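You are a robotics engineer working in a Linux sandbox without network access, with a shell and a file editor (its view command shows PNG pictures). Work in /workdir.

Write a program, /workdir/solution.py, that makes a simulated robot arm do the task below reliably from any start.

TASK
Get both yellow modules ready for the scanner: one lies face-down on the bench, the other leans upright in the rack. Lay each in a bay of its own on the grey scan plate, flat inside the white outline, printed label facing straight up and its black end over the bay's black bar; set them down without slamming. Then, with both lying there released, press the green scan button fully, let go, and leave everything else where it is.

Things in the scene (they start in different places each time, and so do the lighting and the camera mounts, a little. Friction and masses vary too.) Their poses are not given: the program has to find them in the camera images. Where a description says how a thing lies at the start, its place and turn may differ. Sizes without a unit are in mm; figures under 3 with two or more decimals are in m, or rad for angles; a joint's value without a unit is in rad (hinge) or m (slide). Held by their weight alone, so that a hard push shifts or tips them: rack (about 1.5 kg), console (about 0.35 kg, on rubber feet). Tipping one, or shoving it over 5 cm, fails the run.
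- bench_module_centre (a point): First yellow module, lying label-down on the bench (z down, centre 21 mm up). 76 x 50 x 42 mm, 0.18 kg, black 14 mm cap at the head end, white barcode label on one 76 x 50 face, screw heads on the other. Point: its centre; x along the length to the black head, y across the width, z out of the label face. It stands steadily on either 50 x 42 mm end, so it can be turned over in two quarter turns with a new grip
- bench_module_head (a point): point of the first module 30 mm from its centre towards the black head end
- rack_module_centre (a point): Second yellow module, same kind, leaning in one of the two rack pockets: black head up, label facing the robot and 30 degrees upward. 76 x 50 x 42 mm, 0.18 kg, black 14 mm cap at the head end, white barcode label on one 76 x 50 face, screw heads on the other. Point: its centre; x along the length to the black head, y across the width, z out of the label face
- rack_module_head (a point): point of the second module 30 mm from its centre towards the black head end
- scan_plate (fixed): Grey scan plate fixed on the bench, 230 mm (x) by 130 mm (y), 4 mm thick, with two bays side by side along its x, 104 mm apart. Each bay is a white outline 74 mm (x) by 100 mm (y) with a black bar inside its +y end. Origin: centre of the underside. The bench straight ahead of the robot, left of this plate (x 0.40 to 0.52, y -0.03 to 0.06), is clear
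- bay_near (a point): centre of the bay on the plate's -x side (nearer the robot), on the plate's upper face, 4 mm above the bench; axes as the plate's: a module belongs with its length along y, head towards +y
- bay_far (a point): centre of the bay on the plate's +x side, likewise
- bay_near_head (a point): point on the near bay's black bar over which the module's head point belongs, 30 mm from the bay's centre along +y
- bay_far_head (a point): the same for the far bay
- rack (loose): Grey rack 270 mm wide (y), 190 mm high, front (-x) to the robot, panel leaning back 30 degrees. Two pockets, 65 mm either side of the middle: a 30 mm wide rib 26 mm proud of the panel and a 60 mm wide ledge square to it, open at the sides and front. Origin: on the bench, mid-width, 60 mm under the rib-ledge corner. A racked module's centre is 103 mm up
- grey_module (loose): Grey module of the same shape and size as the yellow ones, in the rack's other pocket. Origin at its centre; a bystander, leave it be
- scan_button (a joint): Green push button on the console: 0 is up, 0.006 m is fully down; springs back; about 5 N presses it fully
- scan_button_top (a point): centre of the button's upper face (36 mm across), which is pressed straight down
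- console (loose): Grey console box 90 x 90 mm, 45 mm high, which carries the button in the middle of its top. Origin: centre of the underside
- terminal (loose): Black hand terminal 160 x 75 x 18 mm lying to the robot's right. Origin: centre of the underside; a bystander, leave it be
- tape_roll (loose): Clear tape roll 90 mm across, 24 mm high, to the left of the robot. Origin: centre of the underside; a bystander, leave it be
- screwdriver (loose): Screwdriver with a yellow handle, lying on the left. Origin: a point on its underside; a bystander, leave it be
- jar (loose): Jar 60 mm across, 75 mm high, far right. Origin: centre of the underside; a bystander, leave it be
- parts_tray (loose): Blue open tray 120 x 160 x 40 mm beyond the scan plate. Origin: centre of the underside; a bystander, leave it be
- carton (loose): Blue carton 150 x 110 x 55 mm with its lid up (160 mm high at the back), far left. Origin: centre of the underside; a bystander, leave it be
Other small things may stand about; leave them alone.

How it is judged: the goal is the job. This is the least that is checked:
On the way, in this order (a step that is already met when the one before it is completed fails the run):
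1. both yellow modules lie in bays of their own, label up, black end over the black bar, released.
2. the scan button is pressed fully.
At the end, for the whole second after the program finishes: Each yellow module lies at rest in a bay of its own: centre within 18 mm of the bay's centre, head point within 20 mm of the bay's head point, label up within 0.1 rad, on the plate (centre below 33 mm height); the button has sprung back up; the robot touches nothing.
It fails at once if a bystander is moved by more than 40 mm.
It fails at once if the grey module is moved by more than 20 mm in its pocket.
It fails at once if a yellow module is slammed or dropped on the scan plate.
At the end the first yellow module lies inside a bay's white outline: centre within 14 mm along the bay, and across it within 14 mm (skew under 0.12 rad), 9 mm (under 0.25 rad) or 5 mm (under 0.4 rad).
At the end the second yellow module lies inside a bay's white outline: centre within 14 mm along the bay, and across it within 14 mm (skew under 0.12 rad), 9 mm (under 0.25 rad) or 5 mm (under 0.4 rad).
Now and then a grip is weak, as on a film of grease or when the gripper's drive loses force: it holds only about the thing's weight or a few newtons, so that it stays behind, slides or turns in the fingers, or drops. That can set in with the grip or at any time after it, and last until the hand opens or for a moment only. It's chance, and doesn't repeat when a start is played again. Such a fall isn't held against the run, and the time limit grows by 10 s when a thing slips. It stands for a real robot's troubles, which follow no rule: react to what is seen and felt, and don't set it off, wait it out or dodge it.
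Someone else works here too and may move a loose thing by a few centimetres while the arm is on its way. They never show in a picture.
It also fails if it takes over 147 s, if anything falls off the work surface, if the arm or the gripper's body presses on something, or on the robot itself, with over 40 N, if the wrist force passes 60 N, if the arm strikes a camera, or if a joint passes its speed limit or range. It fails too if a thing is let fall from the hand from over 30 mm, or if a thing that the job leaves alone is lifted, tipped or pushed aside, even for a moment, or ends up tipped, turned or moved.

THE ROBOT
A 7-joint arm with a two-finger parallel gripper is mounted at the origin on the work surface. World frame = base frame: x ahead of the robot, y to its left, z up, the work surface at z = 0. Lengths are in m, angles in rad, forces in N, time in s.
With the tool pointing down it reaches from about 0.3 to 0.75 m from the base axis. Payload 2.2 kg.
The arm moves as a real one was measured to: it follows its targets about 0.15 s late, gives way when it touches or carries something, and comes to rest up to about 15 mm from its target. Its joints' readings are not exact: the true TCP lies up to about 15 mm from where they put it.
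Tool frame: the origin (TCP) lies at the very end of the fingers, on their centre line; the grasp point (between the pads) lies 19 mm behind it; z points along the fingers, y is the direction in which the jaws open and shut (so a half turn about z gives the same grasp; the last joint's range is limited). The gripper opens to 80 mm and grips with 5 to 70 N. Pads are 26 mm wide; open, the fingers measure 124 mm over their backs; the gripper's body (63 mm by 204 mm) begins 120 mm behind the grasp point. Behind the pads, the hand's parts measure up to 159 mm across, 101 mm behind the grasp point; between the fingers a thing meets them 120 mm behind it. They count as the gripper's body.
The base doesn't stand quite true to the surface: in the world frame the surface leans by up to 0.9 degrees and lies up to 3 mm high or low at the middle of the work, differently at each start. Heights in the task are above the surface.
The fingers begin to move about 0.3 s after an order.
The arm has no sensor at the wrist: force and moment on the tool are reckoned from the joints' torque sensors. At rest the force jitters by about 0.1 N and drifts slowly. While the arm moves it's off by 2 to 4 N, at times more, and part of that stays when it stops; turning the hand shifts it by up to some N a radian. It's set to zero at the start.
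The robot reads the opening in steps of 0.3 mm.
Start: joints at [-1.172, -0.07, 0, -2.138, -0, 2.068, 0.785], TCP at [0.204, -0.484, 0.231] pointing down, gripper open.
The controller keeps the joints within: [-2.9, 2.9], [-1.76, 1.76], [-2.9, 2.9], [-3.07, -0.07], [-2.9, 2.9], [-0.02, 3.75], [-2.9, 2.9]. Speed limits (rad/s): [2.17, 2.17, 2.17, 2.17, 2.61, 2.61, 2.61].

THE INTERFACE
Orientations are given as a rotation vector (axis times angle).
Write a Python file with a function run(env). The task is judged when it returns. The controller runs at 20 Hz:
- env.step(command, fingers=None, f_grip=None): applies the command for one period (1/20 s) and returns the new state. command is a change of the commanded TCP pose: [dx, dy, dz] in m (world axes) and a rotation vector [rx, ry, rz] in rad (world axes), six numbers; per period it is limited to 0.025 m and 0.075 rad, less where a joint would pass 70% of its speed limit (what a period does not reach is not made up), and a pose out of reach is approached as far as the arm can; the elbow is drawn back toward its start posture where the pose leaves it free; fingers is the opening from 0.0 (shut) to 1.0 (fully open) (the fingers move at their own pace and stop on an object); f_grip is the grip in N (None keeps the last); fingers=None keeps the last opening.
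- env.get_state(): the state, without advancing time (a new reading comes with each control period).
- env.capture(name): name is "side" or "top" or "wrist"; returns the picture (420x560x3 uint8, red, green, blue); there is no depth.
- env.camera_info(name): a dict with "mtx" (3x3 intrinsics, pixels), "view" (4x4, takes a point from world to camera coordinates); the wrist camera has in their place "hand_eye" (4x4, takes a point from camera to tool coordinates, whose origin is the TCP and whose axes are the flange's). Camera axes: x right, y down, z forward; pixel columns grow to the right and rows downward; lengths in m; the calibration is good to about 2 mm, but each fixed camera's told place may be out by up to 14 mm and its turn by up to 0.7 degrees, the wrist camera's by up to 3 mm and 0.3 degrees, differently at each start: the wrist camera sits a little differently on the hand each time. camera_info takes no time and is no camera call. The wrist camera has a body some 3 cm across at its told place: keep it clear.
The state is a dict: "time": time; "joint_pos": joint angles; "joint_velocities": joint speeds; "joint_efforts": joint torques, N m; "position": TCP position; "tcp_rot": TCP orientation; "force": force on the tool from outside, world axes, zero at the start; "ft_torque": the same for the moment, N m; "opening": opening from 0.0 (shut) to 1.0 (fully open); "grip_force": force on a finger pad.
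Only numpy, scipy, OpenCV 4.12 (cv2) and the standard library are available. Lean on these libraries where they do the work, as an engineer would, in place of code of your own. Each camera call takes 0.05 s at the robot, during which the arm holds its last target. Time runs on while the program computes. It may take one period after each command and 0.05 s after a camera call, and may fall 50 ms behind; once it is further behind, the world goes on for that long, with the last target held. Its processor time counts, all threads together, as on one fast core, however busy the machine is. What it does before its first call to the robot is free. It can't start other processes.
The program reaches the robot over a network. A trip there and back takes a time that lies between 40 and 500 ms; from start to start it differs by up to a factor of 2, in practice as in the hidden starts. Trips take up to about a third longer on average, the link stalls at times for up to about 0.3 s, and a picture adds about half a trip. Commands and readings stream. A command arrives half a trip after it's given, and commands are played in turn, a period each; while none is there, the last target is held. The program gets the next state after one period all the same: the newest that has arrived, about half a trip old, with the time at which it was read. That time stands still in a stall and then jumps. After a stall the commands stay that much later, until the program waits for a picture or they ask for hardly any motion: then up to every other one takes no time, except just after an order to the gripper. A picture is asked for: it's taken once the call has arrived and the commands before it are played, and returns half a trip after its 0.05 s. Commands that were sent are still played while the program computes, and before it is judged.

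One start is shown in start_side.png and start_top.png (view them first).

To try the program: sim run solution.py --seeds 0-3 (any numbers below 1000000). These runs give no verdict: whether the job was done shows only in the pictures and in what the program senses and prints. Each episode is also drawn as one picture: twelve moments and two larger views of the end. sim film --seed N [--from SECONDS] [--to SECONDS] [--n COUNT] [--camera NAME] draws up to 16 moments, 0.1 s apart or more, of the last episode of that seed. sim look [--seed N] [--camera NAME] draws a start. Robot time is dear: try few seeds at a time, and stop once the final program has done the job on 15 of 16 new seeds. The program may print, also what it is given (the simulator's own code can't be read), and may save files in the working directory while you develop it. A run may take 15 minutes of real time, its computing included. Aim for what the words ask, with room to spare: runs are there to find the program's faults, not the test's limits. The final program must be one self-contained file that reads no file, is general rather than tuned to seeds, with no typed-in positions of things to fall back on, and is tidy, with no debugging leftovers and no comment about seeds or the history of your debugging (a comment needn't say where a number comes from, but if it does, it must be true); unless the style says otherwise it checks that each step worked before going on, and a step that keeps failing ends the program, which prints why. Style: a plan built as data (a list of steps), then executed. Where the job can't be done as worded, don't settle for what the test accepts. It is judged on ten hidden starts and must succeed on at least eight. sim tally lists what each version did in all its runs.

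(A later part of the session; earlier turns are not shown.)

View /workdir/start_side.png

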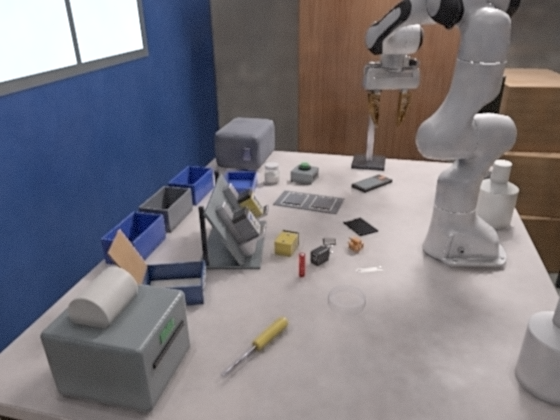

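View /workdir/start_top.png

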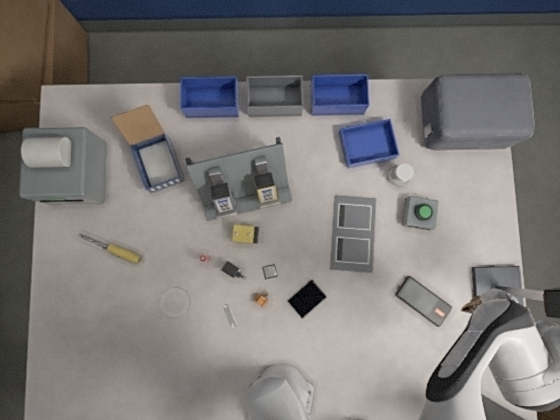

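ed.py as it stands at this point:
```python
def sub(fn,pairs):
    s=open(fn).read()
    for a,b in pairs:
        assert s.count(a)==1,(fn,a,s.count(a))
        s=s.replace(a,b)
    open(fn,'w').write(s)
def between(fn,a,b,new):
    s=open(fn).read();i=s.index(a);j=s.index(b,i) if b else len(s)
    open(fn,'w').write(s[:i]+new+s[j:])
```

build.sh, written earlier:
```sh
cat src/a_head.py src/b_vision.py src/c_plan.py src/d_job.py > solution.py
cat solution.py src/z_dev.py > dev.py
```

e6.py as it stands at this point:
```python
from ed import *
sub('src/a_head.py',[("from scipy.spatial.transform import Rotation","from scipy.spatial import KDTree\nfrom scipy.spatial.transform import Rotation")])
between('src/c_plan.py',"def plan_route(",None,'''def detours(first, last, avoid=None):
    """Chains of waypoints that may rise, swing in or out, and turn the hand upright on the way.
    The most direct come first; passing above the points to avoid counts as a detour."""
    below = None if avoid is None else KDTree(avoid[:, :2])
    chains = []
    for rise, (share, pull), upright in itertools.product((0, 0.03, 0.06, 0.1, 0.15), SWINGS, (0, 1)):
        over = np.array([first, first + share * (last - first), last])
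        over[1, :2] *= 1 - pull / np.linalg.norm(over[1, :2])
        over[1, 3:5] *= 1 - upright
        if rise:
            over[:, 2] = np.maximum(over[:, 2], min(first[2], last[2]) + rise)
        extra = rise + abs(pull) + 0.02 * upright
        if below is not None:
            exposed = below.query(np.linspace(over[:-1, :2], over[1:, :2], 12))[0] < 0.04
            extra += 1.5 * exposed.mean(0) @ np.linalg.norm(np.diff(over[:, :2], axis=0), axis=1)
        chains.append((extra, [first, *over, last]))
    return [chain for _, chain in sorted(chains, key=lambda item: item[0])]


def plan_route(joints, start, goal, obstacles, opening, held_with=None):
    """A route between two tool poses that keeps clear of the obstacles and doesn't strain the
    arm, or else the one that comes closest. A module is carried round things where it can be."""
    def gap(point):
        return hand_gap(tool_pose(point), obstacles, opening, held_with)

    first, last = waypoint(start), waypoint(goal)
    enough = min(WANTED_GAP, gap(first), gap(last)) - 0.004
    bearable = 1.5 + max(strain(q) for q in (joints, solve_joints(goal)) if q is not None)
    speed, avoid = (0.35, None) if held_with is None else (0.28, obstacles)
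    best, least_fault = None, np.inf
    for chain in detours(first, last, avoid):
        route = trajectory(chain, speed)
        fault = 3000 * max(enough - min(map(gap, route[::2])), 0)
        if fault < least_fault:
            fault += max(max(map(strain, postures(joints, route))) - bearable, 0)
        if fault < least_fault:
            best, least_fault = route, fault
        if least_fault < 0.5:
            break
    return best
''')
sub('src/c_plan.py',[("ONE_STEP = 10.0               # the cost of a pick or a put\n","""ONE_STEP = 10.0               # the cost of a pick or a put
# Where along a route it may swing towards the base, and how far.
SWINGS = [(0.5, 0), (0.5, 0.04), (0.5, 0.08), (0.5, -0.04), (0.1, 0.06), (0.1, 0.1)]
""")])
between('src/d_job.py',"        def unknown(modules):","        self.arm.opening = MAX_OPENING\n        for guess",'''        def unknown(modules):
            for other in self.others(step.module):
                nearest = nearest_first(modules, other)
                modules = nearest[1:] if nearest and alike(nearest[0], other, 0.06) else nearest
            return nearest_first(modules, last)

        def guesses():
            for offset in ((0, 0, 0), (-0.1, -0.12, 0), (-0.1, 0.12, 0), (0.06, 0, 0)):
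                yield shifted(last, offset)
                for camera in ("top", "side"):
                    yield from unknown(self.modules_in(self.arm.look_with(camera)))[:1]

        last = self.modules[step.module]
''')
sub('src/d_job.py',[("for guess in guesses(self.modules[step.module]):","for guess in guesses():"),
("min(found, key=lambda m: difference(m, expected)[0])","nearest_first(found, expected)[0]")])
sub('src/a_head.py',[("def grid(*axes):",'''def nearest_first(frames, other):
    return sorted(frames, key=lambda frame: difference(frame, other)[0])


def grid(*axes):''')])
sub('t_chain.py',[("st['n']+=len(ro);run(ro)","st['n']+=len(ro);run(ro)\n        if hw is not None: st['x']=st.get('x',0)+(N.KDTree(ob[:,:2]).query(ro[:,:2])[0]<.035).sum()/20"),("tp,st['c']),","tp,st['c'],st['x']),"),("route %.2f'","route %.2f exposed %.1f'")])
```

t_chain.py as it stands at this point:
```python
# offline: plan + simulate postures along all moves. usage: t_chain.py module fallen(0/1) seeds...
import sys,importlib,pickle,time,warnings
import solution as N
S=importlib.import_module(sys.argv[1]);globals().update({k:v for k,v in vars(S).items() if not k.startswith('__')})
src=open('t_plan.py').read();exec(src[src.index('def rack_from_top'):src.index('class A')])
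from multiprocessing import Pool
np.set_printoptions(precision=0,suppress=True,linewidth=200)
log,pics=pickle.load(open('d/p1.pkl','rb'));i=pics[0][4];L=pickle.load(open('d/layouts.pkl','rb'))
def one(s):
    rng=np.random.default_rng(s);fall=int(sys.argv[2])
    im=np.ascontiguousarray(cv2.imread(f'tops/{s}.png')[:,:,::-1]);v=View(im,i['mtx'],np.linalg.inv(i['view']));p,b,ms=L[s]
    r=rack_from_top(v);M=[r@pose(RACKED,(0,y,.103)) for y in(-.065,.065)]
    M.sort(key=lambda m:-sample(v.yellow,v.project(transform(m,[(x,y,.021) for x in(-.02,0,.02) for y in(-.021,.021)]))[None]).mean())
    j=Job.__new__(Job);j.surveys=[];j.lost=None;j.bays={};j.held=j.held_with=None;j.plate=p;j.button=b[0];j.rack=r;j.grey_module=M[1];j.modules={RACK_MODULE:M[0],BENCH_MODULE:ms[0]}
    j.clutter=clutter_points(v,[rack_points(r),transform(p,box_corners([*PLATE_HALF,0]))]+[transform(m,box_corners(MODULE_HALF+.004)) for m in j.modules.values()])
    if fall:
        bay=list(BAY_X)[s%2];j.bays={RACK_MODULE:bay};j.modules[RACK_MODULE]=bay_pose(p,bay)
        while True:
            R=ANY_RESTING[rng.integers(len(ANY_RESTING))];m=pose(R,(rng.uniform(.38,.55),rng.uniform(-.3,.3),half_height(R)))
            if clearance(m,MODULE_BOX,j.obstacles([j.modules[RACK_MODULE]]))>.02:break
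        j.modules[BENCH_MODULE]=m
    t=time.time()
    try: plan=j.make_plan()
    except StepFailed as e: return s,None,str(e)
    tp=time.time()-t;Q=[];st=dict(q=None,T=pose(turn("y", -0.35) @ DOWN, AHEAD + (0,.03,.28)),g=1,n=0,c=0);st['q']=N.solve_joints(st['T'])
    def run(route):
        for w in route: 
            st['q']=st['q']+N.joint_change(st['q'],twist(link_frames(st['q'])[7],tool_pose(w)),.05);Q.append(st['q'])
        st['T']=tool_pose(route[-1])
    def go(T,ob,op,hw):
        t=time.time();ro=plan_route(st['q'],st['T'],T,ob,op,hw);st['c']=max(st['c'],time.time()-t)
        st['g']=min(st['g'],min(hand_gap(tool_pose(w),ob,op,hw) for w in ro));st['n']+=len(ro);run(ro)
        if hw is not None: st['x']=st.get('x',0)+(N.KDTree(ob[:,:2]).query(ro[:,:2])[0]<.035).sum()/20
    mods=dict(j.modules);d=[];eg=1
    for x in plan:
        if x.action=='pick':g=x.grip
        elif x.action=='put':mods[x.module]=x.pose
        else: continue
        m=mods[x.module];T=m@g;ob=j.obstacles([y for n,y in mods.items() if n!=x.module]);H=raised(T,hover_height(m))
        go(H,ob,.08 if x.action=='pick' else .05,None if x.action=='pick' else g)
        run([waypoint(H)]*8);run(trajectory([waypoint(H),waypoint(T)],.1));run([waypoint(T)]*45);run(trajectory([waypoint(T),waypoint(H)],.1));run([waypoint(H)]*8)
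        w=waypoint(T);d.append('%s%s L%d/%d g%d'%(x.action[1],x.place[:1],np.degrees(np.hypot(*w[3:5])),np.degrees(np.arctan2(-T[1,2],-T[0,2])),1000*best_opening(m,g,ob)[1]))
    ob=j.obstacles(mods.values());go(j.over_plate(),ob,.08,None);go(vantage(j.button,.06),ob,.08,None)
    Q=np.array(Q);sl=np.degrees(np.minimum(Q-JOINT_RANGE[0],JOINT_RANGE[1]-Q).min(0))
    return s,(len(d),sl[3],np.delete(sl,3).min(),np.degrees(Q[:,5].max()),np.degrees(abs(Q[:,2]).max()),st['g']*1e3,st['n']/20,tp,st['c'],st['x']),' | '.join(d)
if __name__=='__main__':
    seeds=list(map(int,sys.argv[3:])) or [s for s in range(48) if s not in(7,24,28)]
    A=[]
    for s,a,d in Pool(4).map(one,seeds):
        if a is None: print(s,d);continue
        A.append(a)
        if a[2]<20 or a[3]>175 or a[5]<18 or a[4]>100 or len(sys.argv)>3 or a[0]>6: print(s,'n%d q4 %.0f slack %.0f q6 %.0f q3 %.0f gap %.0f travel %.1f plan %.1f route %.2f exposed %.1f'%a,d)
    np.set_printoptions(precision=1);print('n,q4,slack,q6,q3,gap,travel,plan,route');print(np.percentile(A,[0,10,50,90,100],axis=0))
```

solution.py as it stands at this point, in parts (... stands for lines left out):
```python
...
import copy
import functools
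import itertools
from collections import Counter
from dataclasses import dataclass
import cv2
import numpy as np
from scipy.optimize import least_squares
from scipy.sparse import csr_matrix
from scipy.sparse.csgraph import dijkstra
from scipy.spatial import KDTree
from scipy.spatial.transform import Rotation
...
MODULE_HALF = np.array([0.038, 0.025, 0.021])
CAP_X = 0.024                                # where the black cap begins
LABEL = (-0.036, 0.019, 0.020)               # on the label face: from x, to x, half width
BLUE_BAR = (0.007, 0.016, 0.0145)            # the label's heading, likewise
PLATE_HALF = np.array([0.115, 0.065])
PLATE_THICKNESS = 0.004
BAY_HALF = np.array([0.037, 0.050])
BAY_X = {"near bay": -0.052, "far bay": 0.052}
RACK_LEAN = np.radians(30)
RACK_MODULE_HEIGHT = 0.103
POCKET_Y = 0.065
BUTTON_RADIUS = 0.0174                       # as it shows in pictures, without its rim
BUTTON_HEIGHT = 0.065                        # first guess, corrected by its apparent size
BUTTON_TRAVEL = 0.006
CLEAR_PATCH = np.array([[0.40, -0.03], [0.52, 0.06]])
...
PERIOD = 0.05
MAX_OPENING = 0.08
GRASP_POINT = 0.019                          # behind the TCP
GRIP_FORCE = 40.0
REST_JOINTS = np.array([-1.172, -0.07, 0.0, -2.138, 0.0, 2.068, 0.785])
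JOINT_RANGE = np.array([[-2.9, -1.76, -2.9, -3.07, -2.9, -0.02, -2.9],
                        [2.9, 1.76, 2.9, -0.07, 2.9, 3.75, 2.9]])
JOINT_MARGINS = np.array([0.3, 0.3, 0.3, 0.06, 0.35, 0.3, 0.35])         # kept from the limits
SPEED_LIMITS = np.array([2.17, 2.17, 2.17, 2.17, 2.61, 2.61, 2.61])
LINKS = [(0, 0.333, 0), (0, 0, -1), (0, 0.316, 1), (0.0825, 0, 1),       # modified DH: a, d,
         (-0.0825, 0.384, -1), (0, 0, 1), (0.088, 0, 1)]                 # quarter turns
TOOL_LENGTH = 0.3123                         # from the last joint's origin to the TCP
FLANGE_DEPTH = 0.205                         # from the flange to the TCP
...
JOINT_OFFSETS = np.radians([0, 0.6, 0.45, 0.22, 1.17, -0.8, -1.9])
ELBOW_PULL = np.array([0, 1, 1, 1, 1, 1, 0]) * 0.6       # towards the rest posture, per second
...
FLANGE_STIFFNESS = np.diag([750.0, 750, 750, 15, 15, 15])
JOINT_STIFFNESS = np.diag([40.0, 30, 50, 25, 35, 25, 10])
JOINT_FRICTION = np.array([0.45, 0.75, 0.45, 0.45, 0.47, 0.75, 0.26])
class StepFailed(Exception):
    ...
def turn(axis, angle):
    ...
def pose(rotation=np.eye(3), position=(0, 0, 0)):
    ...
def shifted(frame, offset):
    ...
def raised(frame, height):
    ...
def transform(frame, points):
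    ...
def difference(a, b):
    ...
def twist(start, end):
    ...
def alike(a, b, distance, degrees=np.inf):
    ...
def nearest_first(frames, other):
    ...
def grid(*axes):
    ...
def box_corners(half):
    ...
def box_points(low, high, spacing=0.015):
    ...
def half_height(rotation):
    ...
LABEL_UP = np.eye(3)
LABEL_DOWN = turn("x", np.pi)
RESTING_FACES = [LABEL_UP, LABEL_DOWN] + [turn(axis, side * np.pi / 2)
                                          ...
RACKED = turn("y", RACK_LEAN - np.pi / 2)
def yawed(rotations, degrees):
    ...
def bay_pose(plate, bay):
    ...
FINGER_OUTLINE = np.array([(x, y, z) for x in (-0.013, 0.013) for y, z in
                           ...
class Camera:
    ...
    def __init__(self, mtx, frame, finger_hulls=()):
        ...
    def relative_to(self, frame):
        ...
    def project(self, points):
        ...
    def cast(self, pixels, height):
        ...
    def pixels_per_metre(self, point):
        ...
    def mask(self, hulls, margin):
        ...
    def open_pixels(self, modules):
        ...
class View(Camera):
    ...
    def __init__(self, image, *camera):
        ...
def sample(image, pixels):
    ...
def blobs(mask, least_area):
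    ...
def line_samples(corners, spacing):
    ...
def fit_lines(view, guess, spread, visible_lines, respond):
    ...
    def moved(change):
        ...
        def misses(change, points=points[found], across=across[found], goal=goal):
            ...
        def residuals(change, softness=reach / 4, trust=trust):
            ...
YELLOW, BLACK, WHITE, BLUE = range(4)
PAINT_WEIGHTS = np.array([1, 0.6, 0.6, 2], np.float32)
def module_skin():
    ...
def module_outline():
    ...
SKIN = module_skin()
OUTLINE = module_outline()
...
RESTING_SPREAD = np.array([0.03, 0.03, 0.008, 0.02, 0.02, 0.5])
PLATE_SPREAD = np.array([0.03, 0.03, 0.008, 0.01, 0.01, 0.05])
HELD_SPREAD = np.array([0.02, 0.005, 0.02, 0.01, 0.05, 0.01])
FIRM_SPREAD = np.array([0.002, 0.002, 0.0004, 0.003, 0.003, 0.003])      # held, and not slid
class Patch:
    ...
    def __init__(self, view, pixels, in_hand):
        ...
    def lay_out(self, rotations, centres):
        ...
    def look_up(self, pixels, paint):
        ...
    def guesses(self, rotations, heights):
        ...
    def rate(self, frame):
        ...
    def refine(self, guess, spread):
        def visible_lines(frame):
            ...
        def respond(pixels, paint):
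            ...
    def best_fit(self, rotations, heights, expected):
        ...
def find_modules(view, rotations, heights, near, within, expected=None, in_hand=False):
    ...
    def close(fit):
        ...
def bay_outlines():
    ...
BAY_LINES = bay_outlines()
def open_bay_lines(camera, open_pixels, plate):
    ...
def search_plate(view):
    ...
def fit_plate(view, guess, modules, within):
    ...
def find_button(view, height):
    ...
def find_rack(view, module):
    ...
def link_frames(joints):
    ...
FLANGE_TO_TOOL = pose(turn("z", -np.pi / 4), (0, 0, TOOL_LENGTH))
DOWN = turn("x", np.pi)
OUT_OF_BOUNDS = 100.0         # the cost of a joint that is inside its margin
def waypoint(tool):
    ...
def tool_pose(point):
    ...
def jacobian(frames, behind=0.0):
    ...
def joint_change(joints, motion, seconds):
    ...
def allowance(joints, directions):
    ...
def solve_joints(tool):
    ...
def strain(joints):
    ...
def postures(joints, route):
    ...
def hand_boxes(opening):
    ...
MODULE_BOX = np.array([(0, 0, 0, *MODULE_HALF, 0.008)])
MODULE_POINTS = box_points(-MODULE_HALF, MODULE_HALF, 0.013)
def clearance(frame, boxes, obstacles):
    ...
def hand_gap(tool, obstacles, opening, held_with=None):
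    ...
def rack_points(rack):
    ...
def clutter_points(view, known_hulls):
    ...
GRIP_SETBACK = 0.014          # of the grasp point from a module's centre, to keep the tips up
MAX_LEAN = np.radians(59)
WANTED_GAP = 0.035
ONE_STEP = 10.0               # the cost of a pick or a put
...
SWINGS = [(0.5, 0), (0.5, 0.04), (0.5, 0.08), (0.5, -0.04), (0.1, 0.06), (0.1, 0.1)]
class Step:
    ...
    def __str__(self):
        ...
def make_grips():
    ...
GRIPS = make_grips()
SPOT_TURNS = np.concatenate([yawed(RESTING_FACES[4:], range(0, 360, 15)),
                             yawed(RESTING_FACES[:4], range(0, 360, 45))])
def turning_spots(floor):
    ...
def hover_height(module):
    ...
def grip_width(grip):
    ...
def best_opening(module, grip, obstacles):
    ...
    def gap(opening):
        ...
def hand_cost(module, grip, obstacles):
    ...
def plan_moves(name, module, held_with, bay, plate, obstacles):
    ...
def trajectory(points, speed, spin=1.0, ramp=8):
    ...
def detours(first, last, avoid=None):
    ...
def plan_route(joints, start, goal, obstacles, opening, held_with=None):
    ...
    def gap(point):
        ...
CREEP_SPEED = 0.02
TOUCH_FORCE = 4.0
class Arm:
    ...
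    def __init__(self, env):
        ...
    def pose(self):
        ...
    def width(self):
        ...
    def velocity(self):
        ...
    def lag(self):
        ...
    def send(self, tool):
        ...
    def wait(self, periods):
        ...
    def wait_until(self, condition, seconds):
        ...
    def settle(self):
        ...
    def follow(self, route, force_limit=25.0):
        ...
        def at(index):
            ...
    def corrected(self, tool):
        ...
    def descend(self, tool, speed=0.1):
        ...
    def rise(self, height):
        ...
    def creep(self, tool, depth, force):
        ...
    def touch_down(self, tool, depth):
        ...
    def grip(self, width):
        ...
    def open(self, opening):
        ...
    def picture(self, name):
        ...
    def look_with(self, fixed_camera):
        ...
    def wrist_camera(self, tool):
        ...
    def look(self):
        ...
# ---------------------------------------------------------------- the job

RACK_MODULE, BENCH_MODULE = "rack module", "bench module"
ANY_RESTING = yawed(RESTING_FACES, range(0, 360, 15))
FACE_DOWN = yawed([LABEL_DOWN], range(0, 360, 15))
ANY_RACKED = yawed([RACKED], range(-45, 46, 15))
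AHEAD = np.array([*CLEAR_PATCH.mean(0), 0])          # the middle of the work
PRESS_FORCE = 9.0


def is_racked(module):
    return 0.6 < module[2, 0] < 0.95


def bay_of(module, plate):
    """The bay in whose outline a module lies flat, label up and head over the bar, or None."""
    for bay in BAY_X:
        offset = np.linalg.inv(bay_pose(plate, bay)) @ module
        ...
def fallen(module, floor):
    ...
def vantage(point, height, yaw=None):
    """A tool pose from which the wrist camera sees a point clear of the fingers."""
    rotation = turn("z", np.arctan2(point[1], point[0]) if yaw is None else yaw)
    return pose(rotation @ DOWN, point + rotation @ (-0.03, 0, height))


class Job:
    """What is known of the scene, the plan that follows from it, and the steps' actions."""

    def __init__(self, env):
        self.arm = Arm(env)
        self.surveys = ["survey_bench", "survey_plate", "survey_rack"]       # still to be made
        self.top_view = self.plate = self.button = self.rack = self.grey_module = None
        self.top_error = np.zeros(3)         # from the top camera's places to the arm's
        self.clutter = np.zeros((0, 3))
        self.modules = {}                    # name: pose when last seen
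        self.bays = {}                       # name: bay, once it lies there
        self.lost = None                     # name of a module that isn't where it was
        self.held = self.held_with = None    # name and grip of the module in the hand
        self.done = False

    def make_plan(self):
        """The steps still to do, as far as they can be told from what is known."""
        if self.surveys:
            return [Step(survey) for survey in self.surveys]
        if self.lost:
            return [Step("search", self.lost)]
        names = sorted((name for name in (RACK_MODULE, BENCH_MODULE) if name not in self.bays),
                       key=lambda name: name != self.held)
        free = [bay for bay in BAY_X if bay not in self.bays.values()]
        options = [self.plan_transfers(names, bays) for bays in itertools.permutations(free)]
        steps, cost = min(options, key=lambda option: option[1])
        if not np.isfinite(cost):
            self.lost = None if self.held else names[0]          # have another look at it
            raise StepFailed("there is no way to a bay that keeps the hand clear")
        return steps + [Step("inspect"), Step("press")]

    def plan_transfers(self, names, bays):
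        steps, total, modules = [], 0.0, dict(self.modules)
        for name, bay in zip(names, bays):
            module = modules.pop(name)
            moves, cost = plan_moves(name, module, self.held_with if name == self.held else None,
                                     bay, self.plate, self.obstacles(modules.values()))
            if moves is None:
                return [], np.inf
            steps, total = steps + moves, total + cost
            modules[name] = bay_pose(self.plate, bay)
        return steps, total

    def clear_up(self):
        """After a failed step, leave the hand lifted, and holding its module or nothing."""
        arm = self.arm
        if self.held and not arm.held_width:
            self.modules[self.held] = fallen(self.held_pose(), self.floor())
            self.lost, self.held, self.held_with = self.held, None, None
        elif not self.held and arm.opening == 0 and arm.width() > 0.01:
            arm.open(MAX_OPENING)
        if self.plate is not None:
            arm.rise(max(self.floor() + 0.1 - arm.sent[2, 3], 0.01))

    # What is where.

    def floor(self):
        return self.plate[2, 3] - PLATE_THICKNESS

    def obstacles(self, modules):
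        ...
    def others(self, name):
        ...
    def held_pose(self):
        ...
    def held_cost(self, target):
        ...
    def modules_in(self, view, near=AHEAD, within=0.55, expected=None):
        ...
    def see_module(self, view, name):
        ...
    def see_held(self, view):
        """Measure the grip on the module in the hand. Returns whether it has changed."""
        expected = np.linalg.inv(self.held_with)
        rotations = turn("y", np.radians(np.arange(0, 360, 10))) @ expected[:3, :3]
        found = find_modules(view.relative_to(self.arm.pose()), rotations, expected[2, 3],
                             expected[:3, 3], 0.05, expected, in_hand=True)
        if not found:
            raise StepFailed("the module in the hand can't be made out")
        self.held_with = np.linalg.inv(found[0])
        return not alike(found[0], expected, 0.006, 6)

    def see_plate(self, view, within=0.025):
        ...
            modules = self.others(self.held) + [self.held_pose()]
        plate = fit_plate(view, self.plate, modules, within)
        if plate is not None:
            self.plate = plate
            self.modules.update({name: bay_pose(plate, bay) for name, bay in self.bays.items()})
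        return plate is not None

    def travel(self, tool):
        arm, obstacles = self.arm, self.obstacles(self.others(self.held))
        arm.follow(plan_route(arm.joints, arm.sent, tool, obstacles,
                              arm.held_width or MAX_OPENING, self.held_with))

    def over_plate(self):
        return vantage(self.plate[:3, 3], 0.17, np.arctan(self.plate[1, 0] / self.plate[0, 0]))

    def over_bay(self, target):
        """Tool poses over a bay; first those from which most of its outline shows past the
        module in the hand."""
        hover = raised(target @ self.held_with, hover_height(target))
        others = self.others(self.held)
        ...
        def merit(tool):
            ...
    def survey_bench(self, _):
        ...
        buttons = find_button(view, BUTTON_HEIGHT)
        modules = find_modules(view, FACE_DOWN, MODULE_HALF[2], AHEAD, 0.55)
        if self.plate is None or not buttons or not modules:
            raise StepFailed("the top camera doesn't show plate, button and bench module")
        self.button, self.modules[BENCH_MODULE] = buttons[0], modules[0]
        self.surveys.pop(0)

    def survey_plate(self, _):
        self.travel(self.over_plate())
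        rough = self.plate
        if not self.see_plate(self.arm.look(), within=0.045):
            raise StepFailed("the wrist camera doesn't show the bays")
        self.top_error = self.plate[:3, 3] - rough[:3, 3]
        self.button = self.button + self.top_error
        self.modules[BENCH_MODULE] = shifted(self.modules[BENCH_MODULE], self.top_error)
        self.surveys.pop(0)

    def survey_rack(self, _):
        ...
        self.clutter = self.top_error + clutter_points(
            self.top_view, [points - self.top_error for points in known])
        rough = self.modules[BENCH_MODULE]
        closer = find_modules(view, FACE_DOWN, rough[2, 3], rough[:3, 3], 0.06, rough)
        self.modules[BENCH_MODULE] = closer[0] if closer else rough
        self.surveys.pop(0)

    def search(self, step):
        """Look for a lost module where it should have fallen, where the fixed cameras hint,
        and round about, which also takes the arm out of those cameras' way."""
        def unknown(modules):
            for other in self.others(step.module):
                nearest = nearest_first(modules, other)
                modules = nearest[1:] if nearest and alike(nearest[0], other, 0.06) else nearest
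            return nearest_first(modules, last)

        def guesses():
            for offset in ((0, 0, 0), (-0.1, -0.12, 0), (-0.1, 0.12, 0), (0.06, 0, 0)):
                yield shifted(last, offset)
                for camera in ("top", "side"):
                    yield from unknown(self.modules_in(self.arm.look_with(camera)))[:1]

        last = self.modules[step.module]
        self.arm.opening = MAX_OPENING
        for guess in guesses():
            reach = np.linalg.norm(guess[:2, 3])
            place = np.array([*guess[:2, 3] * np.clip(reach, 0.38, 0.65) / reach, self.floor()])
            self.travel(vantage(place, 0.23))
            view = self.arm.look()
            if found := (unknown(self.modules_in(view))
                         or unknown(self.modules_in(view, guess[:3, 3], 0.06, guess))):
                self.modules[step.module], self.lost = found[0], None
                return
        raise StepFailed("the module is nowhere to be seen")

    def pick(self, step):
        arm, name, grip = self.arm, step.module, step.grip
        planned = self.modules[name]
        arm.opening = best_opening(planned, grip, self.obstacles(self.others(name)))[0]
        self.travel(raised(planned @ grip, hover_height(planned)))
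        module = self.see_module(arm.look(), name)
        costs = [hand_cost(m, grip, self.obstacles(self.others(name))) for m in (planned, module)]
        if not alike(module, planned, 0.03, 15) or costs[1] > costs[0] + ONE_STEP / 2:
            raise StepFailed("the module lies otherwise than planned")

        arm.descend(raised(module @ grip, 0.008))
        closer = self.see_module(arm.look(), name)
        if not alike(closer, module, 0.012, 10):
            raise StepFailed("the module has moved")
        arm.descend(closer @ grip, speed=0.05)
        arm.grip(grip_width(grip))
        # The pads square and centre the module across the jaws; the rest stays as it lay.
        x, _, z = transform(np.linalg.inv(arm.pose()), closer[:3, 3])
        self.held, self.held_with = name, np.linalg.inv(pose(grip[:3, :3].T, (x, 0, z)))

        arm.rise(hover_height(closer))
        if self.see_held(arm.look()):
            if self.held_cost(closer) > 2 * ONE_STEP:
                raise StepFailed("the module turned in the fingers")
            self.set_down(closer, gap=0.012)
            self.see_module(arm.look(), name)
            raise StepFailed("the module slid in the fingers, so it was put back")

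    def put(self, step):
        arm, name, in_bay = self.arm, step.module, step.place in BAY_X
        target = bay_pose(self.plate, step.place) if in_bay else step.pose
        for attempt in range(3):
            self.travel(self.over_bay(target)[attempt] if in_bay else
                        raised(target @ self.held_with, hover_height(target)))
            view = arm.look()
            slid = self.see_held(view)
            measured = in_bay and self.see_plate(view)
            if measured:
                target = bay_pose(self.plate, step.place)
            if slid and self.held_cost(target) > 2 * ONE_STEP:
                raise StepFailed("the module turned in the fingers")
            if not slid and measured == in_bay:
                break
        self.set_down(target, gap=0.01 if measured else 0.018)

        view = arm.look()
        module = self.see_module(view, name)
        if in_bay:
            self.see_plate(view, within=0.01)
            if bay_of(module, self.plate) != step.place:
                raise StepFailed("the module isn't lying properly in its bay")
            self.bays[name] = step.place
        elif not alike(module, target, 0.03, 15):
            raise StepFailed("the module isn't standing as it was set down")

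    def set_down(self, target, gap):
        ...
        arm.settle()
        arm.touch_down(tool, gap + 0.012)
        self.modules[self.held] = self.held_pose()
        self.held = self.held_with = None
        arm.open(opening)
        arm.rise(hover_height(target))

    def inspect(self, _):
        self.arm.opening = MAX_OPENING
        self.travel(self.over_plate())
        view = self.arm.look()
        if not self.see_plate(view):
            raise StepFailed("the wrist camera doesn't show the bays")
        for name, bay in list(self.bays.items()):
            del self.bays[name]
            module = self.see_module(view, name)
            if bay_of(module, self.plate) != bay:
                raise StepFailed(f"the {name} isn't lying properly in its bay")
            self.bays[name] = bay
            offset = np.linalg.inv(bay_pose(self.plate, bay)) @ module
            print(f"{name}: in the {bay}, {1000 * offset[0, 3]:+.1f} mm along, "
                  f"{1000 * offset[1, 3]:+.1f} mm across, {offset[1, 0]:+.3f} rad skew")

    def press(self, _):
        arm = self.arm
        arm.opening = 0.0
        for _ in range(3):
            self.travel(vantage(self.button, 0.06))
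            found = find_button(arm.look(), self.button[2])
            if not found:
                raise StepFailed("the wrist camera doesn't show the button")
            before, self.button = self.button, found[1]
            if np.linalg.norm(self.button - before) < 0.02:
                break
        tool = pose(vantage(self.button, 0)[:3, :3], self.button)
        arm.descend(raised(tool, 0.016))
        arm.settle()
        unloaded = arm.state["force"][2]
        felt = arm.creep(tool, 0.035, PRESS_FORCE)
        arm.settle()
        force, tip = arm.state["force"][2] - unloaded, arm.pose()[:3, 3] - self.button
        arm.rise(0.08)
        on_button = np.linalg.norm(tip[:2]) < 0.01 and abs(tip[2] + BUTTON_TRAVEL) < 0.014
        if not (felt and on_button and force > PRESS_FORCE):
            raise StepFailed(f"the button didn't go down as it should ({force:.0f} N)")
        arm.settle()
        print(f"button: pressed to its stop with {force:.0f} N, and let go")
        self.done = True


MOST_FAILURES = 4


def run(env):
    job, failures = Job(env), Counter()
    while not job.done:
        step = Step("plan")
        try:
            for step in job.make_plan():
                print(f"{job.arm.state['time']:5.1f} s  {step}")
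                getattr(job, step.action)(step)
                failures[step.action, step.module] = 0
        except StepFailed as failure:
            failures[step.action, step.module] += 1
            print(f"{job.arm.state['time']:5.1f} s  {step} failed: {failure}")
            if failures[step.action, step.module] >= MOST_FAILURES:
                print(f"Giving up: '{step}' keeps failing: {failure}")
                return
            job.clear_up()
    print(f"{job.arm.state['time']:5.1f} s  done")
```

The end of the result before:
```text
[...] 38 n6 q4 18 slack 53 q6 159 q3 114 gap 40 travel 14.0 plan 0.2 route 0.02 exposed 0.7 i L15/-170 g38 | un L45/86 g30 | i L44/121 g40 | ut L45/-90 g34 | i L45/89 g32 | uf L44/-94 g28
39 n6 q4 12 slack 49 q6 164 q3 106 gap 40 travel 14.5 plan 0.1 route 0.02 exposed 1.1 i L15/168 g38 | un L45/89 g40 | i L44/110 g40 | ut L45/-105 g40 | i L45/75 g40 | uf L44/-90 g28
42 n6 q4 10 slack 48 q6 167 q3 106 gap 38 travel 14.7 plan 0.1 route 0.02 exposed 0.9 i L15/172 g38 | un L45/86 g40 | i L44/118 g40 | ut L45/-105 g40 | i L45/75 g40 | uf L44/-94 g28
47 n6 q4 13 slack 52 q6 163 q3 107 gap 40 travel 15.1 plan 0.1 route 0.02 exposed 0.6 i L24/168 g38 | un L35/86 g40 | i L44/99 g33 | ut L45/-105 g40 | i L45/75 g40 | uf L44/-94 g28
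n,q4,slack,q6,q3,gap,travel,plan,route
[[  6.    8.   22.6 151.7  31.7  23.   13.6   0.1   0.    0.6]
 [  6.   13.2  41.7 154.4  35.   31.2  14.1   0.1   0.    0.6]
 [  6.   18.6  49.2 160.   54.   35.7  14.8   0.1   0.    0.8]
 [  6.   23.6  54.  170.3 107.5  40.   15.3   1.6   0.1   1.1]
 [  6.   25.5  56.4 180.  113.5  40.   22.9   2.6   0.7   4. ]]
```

```bash
cd /workdir && cat > e7.py <<'E'
from ed import *
f='src/d_job.py'
sub(f,[
("PRESS_FORCE = 9.0\n","""PRESS_FORCE = 9.0
MOST_FAILURES = 4                                    # of one step in a row
# Each try of a step looks from a place of its own.
VIEW_SHIFTS = np.array([(0, 0, 0), (-0.03, 0.03, 0.02), (0.02, -0.03, 0.03), (0, 0, 0.06)])
"""),
("        self.done = False\n","""        self.failures = Counter()            # step: how often in a row it has failed
        self.upset = self.done = False       # upset: the last step failed
"""),
('''        if self.surveys:
            return [Step(survey)''','''        if self.upset:
            return [Step("clear_up")]
        if self.surveys:
            return [Step(survey)'''),
('''        """Measure the grip on the module in the hand. Returns whether it has changed."""''',
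 '''        """Measure the grip on the module in the hand: "firm", "slid" or "unclear"."""'''),
('''            raise StepFailed("the module in the hand can't be made out")
        self.held_with = np.linalg.inv(found[0])
        return not alike(found[0], expected, 0.006, 6)
''','''            return "unclear"
        self.held_with = np.linalg.inv(found[0])
        return "firm" if alike(found[0], expected, 0.007, 7) else "slid"
'''),
('''    def travel(self, tool):''','''    def see_bay(self, view, name):
        """Note and return the bay, if any, in which a module just seen in a view lies properly."""
        if alike(self.modules[name], self.plate, 0.1):
            self.see_plate(view, within=0.012)
        if bay := bay_of(self.modules[name], self.plate):
            self.bays[name] = bay
        return bay

    def view_shift(self, step):
        return VIEW_SHIFTS[self.failures[str(step)]]

    def travel(self, tool):'''),
('''    def over_plate(self):
        return vantage(self.plate[:3, 3], 0.17, np.arctan(self.plate[1, 0] / self.plate[0, 0]))
''','''    def look_at_plate(self, step, within):
        yaw = np.arctan(self.plate[1, 0] / self.plate[0, 0])
        self.travel(vantage(self.plate[:3, 3] + self.view_shift(step), 0.17, yaw))
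        view = self.arm.look()
        if not self.see_plate(view, within):
            raise StepFailed("the wrist camera doesn't show the bays")
        return view
'''),
('''    def survey_plate(self, _):
        self.travel(self.over_plate())
        rough = self.plate
        if not self.see_plate(self.arm.look(), within=0.045):
            raise StepFailed("the wrist camera doesn't show the bays")
''','''    def survey_plate(self, step):
        rough = self.plate
        self.look_at_plate(step, within=0.045)
'''),
('''found[0], None
                return
''','''found[0], None
                self.see_bay(view, step.module)
                return
'''),
("        if self.see_held(arm.look()):\n",'        if self.see_held(arm.look()) == "slid":\n'),
("        self.travel(raised(planned @ grip, hover_height(planned)))\n","        hover = raised(planned @ grip, hover_height(planned))\n        self.travel(raised(hover, self.view_shift(step)[2]))\n"),
("            slid = self.see_held(view)\n","            hold = self.see_held(view)\n"),
("            if slid and self.held_cost",'            if hold == "slid" and self.held_cost'),
("            if not slid and measured == in_bay:",'            if hold == "firm" and measured == in_bay:'),
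("gap=0.01 if measured else 0.018)",'gap=0.01 if measured and hold == "firm" else 0.018)'),
('''        if in_bay:
            self.see_plate(view, within=0.01)
            if bay_of(module, self.plate) != step.place:
                raise StepFailed("the module isn't lying properly in its bay")
            self.bays[name] = step.place
        elif not alike(module, target, 0.03, 15):
''','''        if in_bay and self.see_bay(view, name) != step.place:
            raise StepFailed("the module isn't lying properly in its bay")
        if not alike(module, target, 0.03, 15):
'''),
('''    def inspect(self, _):
        self.arm.opening = MAX_OPENING
        self.travel(self.over_plate())
        view = self.arm.look()
        if not self.see_plate(view):
            raise StepFailed("the wrist camera doesn't show the bays")
''','''    def inspect(self, step):
        self.arm.opening = MAX_OPENING
        view = self.look_at_plate(step, within=0.025)
'''),
("    def press(self, _):","    def press(self, step):"),
("vantage(self.button, 0.06))","vantage(self.button + self.view_shift(step), 0.06))"),
])
s=open(f).read()
i=s.index("    def clear_up(self):");j=s.index("    # What is where.")
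cu=s[i:j].replace("def clear_up(self):","def clear_up(self, _):").rstrip()+"\n        self.upset = False\n\n"
s=s[:i]+s[j:]
s=s.replace("    def search(self, step):",cu+"    def search(self, step):")
s=s[:s.index("MOST_FAILURES = 4\n")]+'''def run(env):
    job = Job(env)
    while not job.done:
        step = Step("plan")
        try:
            for step in job.make_plan():
                print(f"{job.arm.state['time']:5.1f} s  {step}")
                getattr(job, step.action)(step)
                job.failures[str(step)] = 0
        except StepFailed as failure:
            job.failures[str(step)] += 1
            job.upset = True
            print(f"{job.arm.state['time']:5.1f} s  {step} failed: {failure}")
            if job.failures[str(step)] >= MOST_FAILURES:
                print(f"Giving up: '{step}' keeps failing: {failure}")
                return
    print(f"{job.arm.state['time']:5.1f} s  done")
'''
open(f,'w').write(s)
sub('t_chain.py',[("j.surveys=[];","j.surveys=[];j.upset=False;"),("j.over_plate()","vantage(p[:3,3],.17,np.arctan(p[1,0]/p[0,0]))")])
E
python3 e7.py; sh build.sh; awk 'length>100{print FILENAME": "FNR": "length}' solution.py; python3 -m pyflakes solution.py 2>&1 | head; sed -n '/^RACK_MODULE, BENCH/,$p' solution.py
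```

```text
solution.py: 269: 103
solution.py: 878: 102
RACK_MODULE, BENCH_MODULE = "rack module", "bench module"
ANY_RESTING = yawed(RESTING_FACES, range(0, 360, 15))
FACE_DOWN = yawed([LABEL_DOWN], range(0, 360, 15))
ANY_RACKED = yawed([RACKED], range(-45, 46, 15))
AHEAD = np.array([*CLEAR_PATCH.mean(0), 0])          # the middle of the work
PRESS_FORCE = 9.0
MOST_FAILURES = 4                                    # of one step in a row
# Each try of a step looks from a place of its own.
VIEW_SHIFTS = np.array([(0, 0, 0), (-0.03, 0.03, 0.02), (0.02, -0.03, 0.03), (0, 0, 0.06)])


def is_racked(module):
    return 0.6 < module[2, 0] < 0.95


def bay_of(module, plate):
    """The bay in whose outline a module lies flat, label up and head over the bar, or None."""
    for bay in BAY_X:
        offset = np.linalg.inv(bay_pose(plate, bay)) @ module
        corners = transform(offset, box_corners(MODULE_HALF))
        inside = (np.abs(corners[:, :2]) < BAY_HALF[::-1] - 0.002).all()
        if inside and offset[0, 0] > 0.98 and offset[2, 2] > np.cos(0.1):
            return bay
    return None


def fallen(module, floor):
    """Where a module would lie had it dropped straight down onto its lowest face."""
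    rotation = max(ANY_RESTING, key=lambda resting: np.trace(resting.T @ module[:3, :3]))
    return pose(rotation, (*module[:2, 3], floor + half_height(rotation)))


def vantage(point, height, yaw=None):
    """A tool pose from which the wrist camera sees a point clear of the fingers."""
    rotation = turn("z", np.arctan2(point[1], point[0]) if yaw is None else yaw)
    return pose(rotation @ DOWN, point + rotation @ (-0.03, 0, height))


class Job:
    """What is known of the scene, the plan that follows from it, and the steps' actions."""

    def __init__(self, env):
        self.arm = Arm(env)
        self.surveys = ["survey_bench", "survey_plate", "survey_rack"]       # still to be made
        self.top_view = self.plate = self.button = self.rack = self.grey_module = None
        self.top_error = np.zeros(3)         # from the top camera's places to the arm's
        self.clutter = np.zeros((0, 3))
        self.modules = {}                    # name: pose when last seen
        self.bays = {}                       # name: bay, once it lies there
        self.lost = None                     # name of a module that isn't where it was
        self.held = self.held_with = None    # name and grip of the module in the hand
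        self.failures = Counter()            # step: how often in a row it has failed
        self.upset = self.done = False       # upset: the last step failed

    def make_plan(self):
        """The steps still to do, as far as they can be told from what is known."""
        if self.upset:
            return [Step("clear_up")]
        if self.surveys:
            return [Step(survey) for survey in self.surveys]
        if self.lost:
            return [Step("search", self.lost)]
        names = sorted((name for name in (RACK_MODULE, BENCH_MODULE) if name not in self.bays),
                       key=lambda name: name != self.held)
        free = [bay for bay in BAY_X if bay not in self.bays.values()]
        options = [self.plan_transfers(names, bays) for bays in itertools.permutations(free)]
        steps, cost = min(options, key=lambda option: option[1])
        if not np.isfinite(cost):
            self.lost = None if self.held else names[0]          # have another look at it
            raise StepFailed("there is no way to a bay that keeps the hand clear")
        return steps + [Step("inspect"), Step("press")]

    def plan_transfers(self, names, bays):
        steps, total, modules = [], 0.0, dict(self.modules)
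        for name, bay in zip(names, bays):
            module = modules.pop(name)
            moves, cost = plan_moves(name, module, self.held_with if name == self.held else None,
                                     bay, self.plate, self.obstacles(modules.values()))
            if moves is None:
                return [], np.inf
            steps, total = steps + moves, total + cost
            modules[name] = bay_pose(self.plate, bay)
        return steps, total

    # What is where.

    def floor(self):
        return self.plate[2, 3] - PLATE_THICKNESS

    def obstacles(self, modules):
        points = [self.clutter] + [transform(module, MODULE_POINTS) for module in modules]
        points.append(self.button + box_points((-0.05, -0.05, -0.04), (0.05, 0.05, 0), 0.02))
        if self.rack is not None:
            points += [rack_points(self.rack), transform(self.grey_module, MODULE_POINTS)]
        return np.vstack(points)

    def others(self, name):
        return [module for other, module in self.modules.items() if other != name]

    def held_pose(self):
        return self.arm.pose() @ np.linalg.inv(self.held_with)

    def held_cost(self, target):
        """What it would cost to leave the module in the hand at a pose."""
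        return hand_cost(target, self.held_with, self.obstacles(self.others(self.held)))

    def modules_in(self, view, near=AHEAD, within=0.55, expected=None):
        """The modules in a view, however they lie."""
        heights = np.concatenate([half_height(ANY_RESTING), [RACK_MODULE_HEIGHT] * len(ANY_RACKED)])
        return find_modules(view, np.concatenate([ANY_RESTING, ANY_RACKED]),
                            self.floor() + heights, near, within, expected)

    def see_module(self, view, name):
        """Find a module again near where it was; failing that it counts as lost."""
        expected = self.modules[name]
        found = self.modules_in(view, expected[:3, 3], 0.07, expected)
        if not found:
            self.lost = name
            raise StepFailed("the module isn't where it was")
        module = self.modules[name] = nearest_first(found, expected)[0]
        if is_racked(module):
            self.rack, self.grey_module = find_rack(view, module) or (self.rack, self.grey_module)
        return module

    def see_held(self, view):
        """Measure the grip on the module in the hand: "firm", "slid" or "unclear"."""
        expected = np.linalg.inv(self.held_with)
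        rotations = turn("y", np.radians(np.arange(0, 360, 10))) @ expected[:3, :3]
        found = find_modules(view.relative_to(self.arm.pose()), rotations, expected[2, 3],
                             expected[:3, 3], 0.05, expected, in_hand=True)
        if not found:
            return "unclear"
        self.held_with = np.linalg.inv(found[0])
        return "firm" if alike(found[0], expected, 0.007, 7) else "slid"

    def see_plate(self, view, within=0.025):
        """Refresh the plate's pose, and that of the modules on it. Returns whether it showed."""
        modules = list(self.modules.values())
        if self.held:
            modules = self.others(self.held) + [self.held_pose()]
        plate = fit_plate(view, self.plate, modules, within)
        if plate is not None:
            self.plate = plate
            self.modules.update({name: bay_pose(plate, bay) for name, bay in self.bays.items()})
        return plate is not None

    def see_bay(self, view, name):
        """Note and return the bay, if any, in which a module just seen in a view lies properly."""
        if alike(self.modules[name], self.plate, 0.1):
            self.see_plate(view, within=0.012)
        if bay := bay_of(self.modules[name], self.plate):
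            self.bays[name] = bay
        return bay

    def view_shift(self, step):
        return VIEW_SHIFTS[self.failures[str(step)]]

    def travel(self, tool):
        arm, obstacles = self.arm, self.obstacles(self.others(self.held))
        arm.follow(plan_route(arm.joints, arm.sent, tool, obstacles,
                              arm.held_width or MAX_OPENING, self.held_with))

    def look_at_plate(self, step, within):
        yaw = np.arctan(self.plate[1, 0] / self.plate[0, 0])
        self.travel(vantage(self.plate[:3, 3] + self.view_shift(step), 0.17, yaw))
        view = self.arm.look()
        if not self.see_plate(view, within):
            raise StepFailed("the wrist camera doesn't show the bays")
        return view

    def over_bay(self, target):
        """Tool poses over a bay; first those from which most of its outline shows past the
        module in the hand."""
        hover = raised(target @ self.held_with, hover_height(target))
        others = self.others(self.held)
        obstacles = self.obstacles(others)

        def merit(tool):
            camera = Camera(*self.arm.wrist_camera(tool))
            shown = camera.open_pixels(others + [tool @ np.linalg.inv(self.held_with)])
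            shown = cv2.erode(shown, np.ones((25, 5)))       # the hand won't be exactly there
            lines = np.bincount(open_bay_lines(camera, shown, self.plate)[2], minlength=2)
            gap = hand_gap(tool, obstacles, self.arm.held_width, self.held_with)
            return min(gap, 0.025), min(*lines, 15)

        return sorted((shifted(hover, along * target[:3, 0])
                       for along in (0, -0.015, 0.015, -0.03, 0.03, -0.045, 0.045)),
                      key=merit, reverse=True)

    # The steps.

    def survey_bench(self, _):
        view = self.top_view = self.arm.look_with("top")
        self.plate = search_plate(view)
        buttons = find_button(view, BUTTON_HEIGHT)
        modules = find_modules(view, FACE_DOWN, MODULE_HALF[2], AHEAD, 0.55)
        if self.plate is None or not buttons or not modules:
            raise StepFailed("the top camera doesn't show plate, button and bench module")
        self.button, self.modules[BENCH_MODULE] = buttons[0], modules[0]
        self.surveys.pop(0)

    def survey_plate(self, step):
        rough = self.plate
        self.look_at_plate(step, within=0.045)
        self.top_error = self.plate[:3, 3] - rough[:3, 3]
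        self.button = self.button + self.top_error
        self.modules[BENCH_MODULE] = shifted(self.modules[BENCH_MODULE], self.top_error)
        self.surveys.pop(0)

    def survey_rack(self, _):
        height = self.floor() + RACK_MODULE_HEIGHT
        for x, y in ((0, 0.03), (-0.05, -0.03), (0.08, 0.08)):
            self.travel(pose(turn("y", -0.35) @ DOWN, AHEAD + (x, y, self.floor() + 0.28)))
            view = self.arm.look()
            racked = find_modules(view, ANY_RACKED, height, AHEAD + (0, 0, height), 0.4)
            if racked and (found := find_rack(view, racked[0])):
                break
        else:
            raise StepFailed("the wrist camera doesn't show the rack's two modules")
        self.modules[RACK_MODULE], (self.rack, self.grey_module) = racked[0], found
        known = [rack_points(self.rack), transform(self.plate, box_corners([*PLATE_HALF, 0]))]
        known += [transform(module, box_corners(MODULE_HALF + 0.004))
                  for module in self.modules.values()]
        self.clutter = self.top_error + clutter_points(
            self.top_view, [points - self.top_error for points in known])
        rough = self.modules[BENCH_MODULE]
        closer = find_modules(view, FACE_DOWN, rough[2, 3], rough[:3, 3], 0.06, rough)
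        self.modules[BENCH_MODULE] = closer[0] if closer else rough
        self.surveys.pop(0)

    def clear_up(self, _):
        """After a failed step, leave the hand lifted, and holding its module or nothing."""
        arm = self.arm
        if self.held and not arm.held_width:
            self.modules[self.held] = fallen(self.held_pose(), self.floor())
            self.lost, self.held, self.held_with = self.held, None, None
        elif not self.held and arm.opening == 0 and arm.width() > 0.01:
            arm.open(MAX_OPENING)
        if self.plate is not None:
            arm.rise(max(self.floor() + 0.1 - arm.sent[2, 3], 0.01))
        self.upset = False

    def search(self, step):
        """Look for a lost module where it should have fallen, where the fixed cameras hint,
        and round about, which also takes the arm out of those cameras' way."""
        def unknown(modules):
            for other in self.others(step.module):
                nearest = nearest_first(modules, other)
                modules = nearest[1:] if nearest and alike(nearest[0], other, 0.06) else nearest
            return nearest_first(modules, last)

        def guesses():
            for offset in ((0, 0, 0), (-0.1, -0.12, 0), (-0.1, 0.12, 0), (0.06, 0, 0)):
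                yield shifted(last, offset)
                for camera in ("top", "side"):
                    yield from unknown(self.modules_in(self.arm.look_with(camera)))[:1]

        last = self.modules[step.module]
        self.arm.opening = MAX_OPENING
        for guess in guesses():
            reach = np.linalg.norm(guess[:2, 3])
            place = np.array([*guess[:2, 3] * np.clip(reach, 0.38, 0.65) / reach, self.floor()])
            self.travel(vantage(place, 0.23))
            view = self.arm.look()
            if found := (unknown(self.modules_in(view))
                         or unknown(self.modules_in(view, guess[:3, 3], 0.06, guess))):
                self.modules[step.module], self.lost = found[0], None
                self.see_bay(view, step.module)
                return
        raise StepFailed("the module is nowhere to be seen")

    def pick(self, step):
        arm, name, grip = self.arm, step.module, step.grip
        planned = self.modules[name]
        arm.opening = best_opening(planned, grip, self.obstacles(self.others(name)))[0]
        hover = raised(planned @ grip, hover_height(planned))
        self.travel(raised(hover, self.view_shift(step)[2]))
        module = self.see_module(arm.look(), name)
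        costs = [hand_cost(m, grip, self.obstacles(self.others(name))) for m in (planned, module)]
        if not alike(module, planned, 0.03, 15) or costs[1] > costs[0] + ONE_STEP / 2:
            raise StepFailed("the module lies otherwise than planned")

        arm.descend(raised(module @ grip, 0.008))
        closer = self.see_module(arm.look(), name)
        if not alike(closer, module, 0.012, 10):
            raise StepFailed("the module has moved")
        arm.descend(closer @ grip, speed=0.05)
        arm.grip(grip_width(grip))
        # The pads square and centre the module across the jaws; the rest stays as it lay.
        x, _, z = transform(np.linalg.inv(arm.pose()), closer[:3, 3])
        self.held, self.held_with = name, np.linalg.inv(pose(grip[:3, :3].T, (x, 0, z)))

        arm.rise(hover_height(closer))
        if self.see_held(arm.look()) == "slid":
            if self.held_cost(closer) > 2 * ONE_STEP:
                raise StepFailed("the module turned in the fingers")
            self.set_down(closer, gap=0.012)
            self.see_module(arm.look(), name)
            raise StepFailed("the module slid in the fingers, so it was put back")

    def put(self, step):
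        arm, name, in_bay = self.arm, step.module, step.place in BAY_X
        target = bay_pose(self.plate, step.place) if in_bay else step.pose
        for attempt in range(3):
            self.travel(self.over_bay(target)[attempt] if in_bay else
                        raised(target @ self.held_with, hover_height(target)))
            view = arm.look()
            hold = self.see_held(view)
            measured = in_bay and self.see_plate(view)
            if measured:
                target = bay_pose(self.plate, step.place)
            if hold == "slid" and self.held_cost(target) > 2 * ONE_STEP:
                raise StepFailed("the module turned in the fingers")
            if hold == "firm" and measured == in_bay:
                break
        self.set_down(target, gap=0.01 if measured and hold == "firm" else 0.018)

        view = arm.look()
        module = self.see_module(view, name)
        if in_bay and self.see_bay(view, name) != step.place:
            raise StepFailed("the module isn't lying properly in its bay")
        if not alike(module, target, 0.03, 15):
            raise StepFailed("the module isn't standing as it was set down")

    def set_down(self, target, gap):
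        """Lower the held module to a gap above a pose, feel for the surface, let go and lift."""
        arm, tool = self.arm, target @ self.held_with
        opening = best_opening(target, self.held_with, self.obstacles(self.others(self.held)))[0]
        arm.descend(raised(tool, gap), speed=0.08)
        arm.settle()
        arm.touch_down(tool, gap + 0.012)
        self.modules[self.held] = self.held_pose()
        self.held = self.held_with = None
        arm.open(opening)
        arm.rise(hover_height(target))

    def inspect(self, step):
        self.arm.opening = MAX_OPENING
        view = self.look_at_plate(step, within=0.025)
        for name, bay in list(self.bays.items()):
            del self.bays[name]
            module = self.see_module(view, name)
            if bay_of(module, self.plate) != bay:
                raise StepFailed(f"the {name} isn't lying properly in its bay")
            self.bays[name] = bay
            offset = np.linalg.inv(bay_pose(self.plate, bay)) @ module
            print(f"{name}: in the {bay}, {1000 * offset[0, 3]:+.1f} mm along, "
                  f"{1000 * offset[1, 3]:+.1f} mm across, {offset[1, 0]:+.3f} rad skew")

    def press(self, step):
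        arm = self.arm
        arm.opening = 0.0
        for _ in range(3):
            self.travel(vantage(self.button + self.view_shift(step), 0.06))
            found = find_button(arm.look(), self.button[2])
            if not found:
                raise StepFailed("the wrist camera doesn't show the button")
            before, self.button = self.button, found[1]
            if np.linalg.norm(self.button - before) < 0.02:
                break
        tool = pose(vantage(self.button, 0)[:3, :3], self.button)
        arm.descend(raised(tool, 0.016))
        arm.settle()
        unloaded = arm.state["force"][2]
        felt = arm.creep(tool, 0.035, PRESS_FORCE)
        arm.settle()
        force, tip = arm.state["force"][2] - unloaded, arm.pose()[:3, 3] - self.button
        arm.rise(0.08)
        on_button = np.linalg.norm(tip[:2]) < 0.01 and abs(tip[2] + BUTTON_TRAVEL) < 0.014
        if not (felt and on_button and force > PRESS_FORCE):
            raise StepFailed(f"the button didn't go down as it should ({force:.0f} N)")
        arm.settle()
        print(f"button: pressed to its stop with {force:.0f} N, and let go")
        self.done = True


def run(env):
    job = Job(env)
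    while not job.done:
        step = Step("plan")
        try:
            for step in job.make_plan():
                print(f"{job.arm.state['time']:5.1f} s  {step}")
                getattr(job, step.action)(step)
                job.failures[str(step)] = 0
        except StepFailed as failure:
            job.failures[str(step)] += 1
            job.upset = True
            print(f"{job.arm.state['time']:5.1f} s  {step} failed: {failure}")
            if job.failures[str(step)] >= MOST_FAILURES:
                print(f"Giving up: '{step}' keeps failing: {failure}")
                return
    print(f"{job.arm.state['time']:5.1f} s  done")
```

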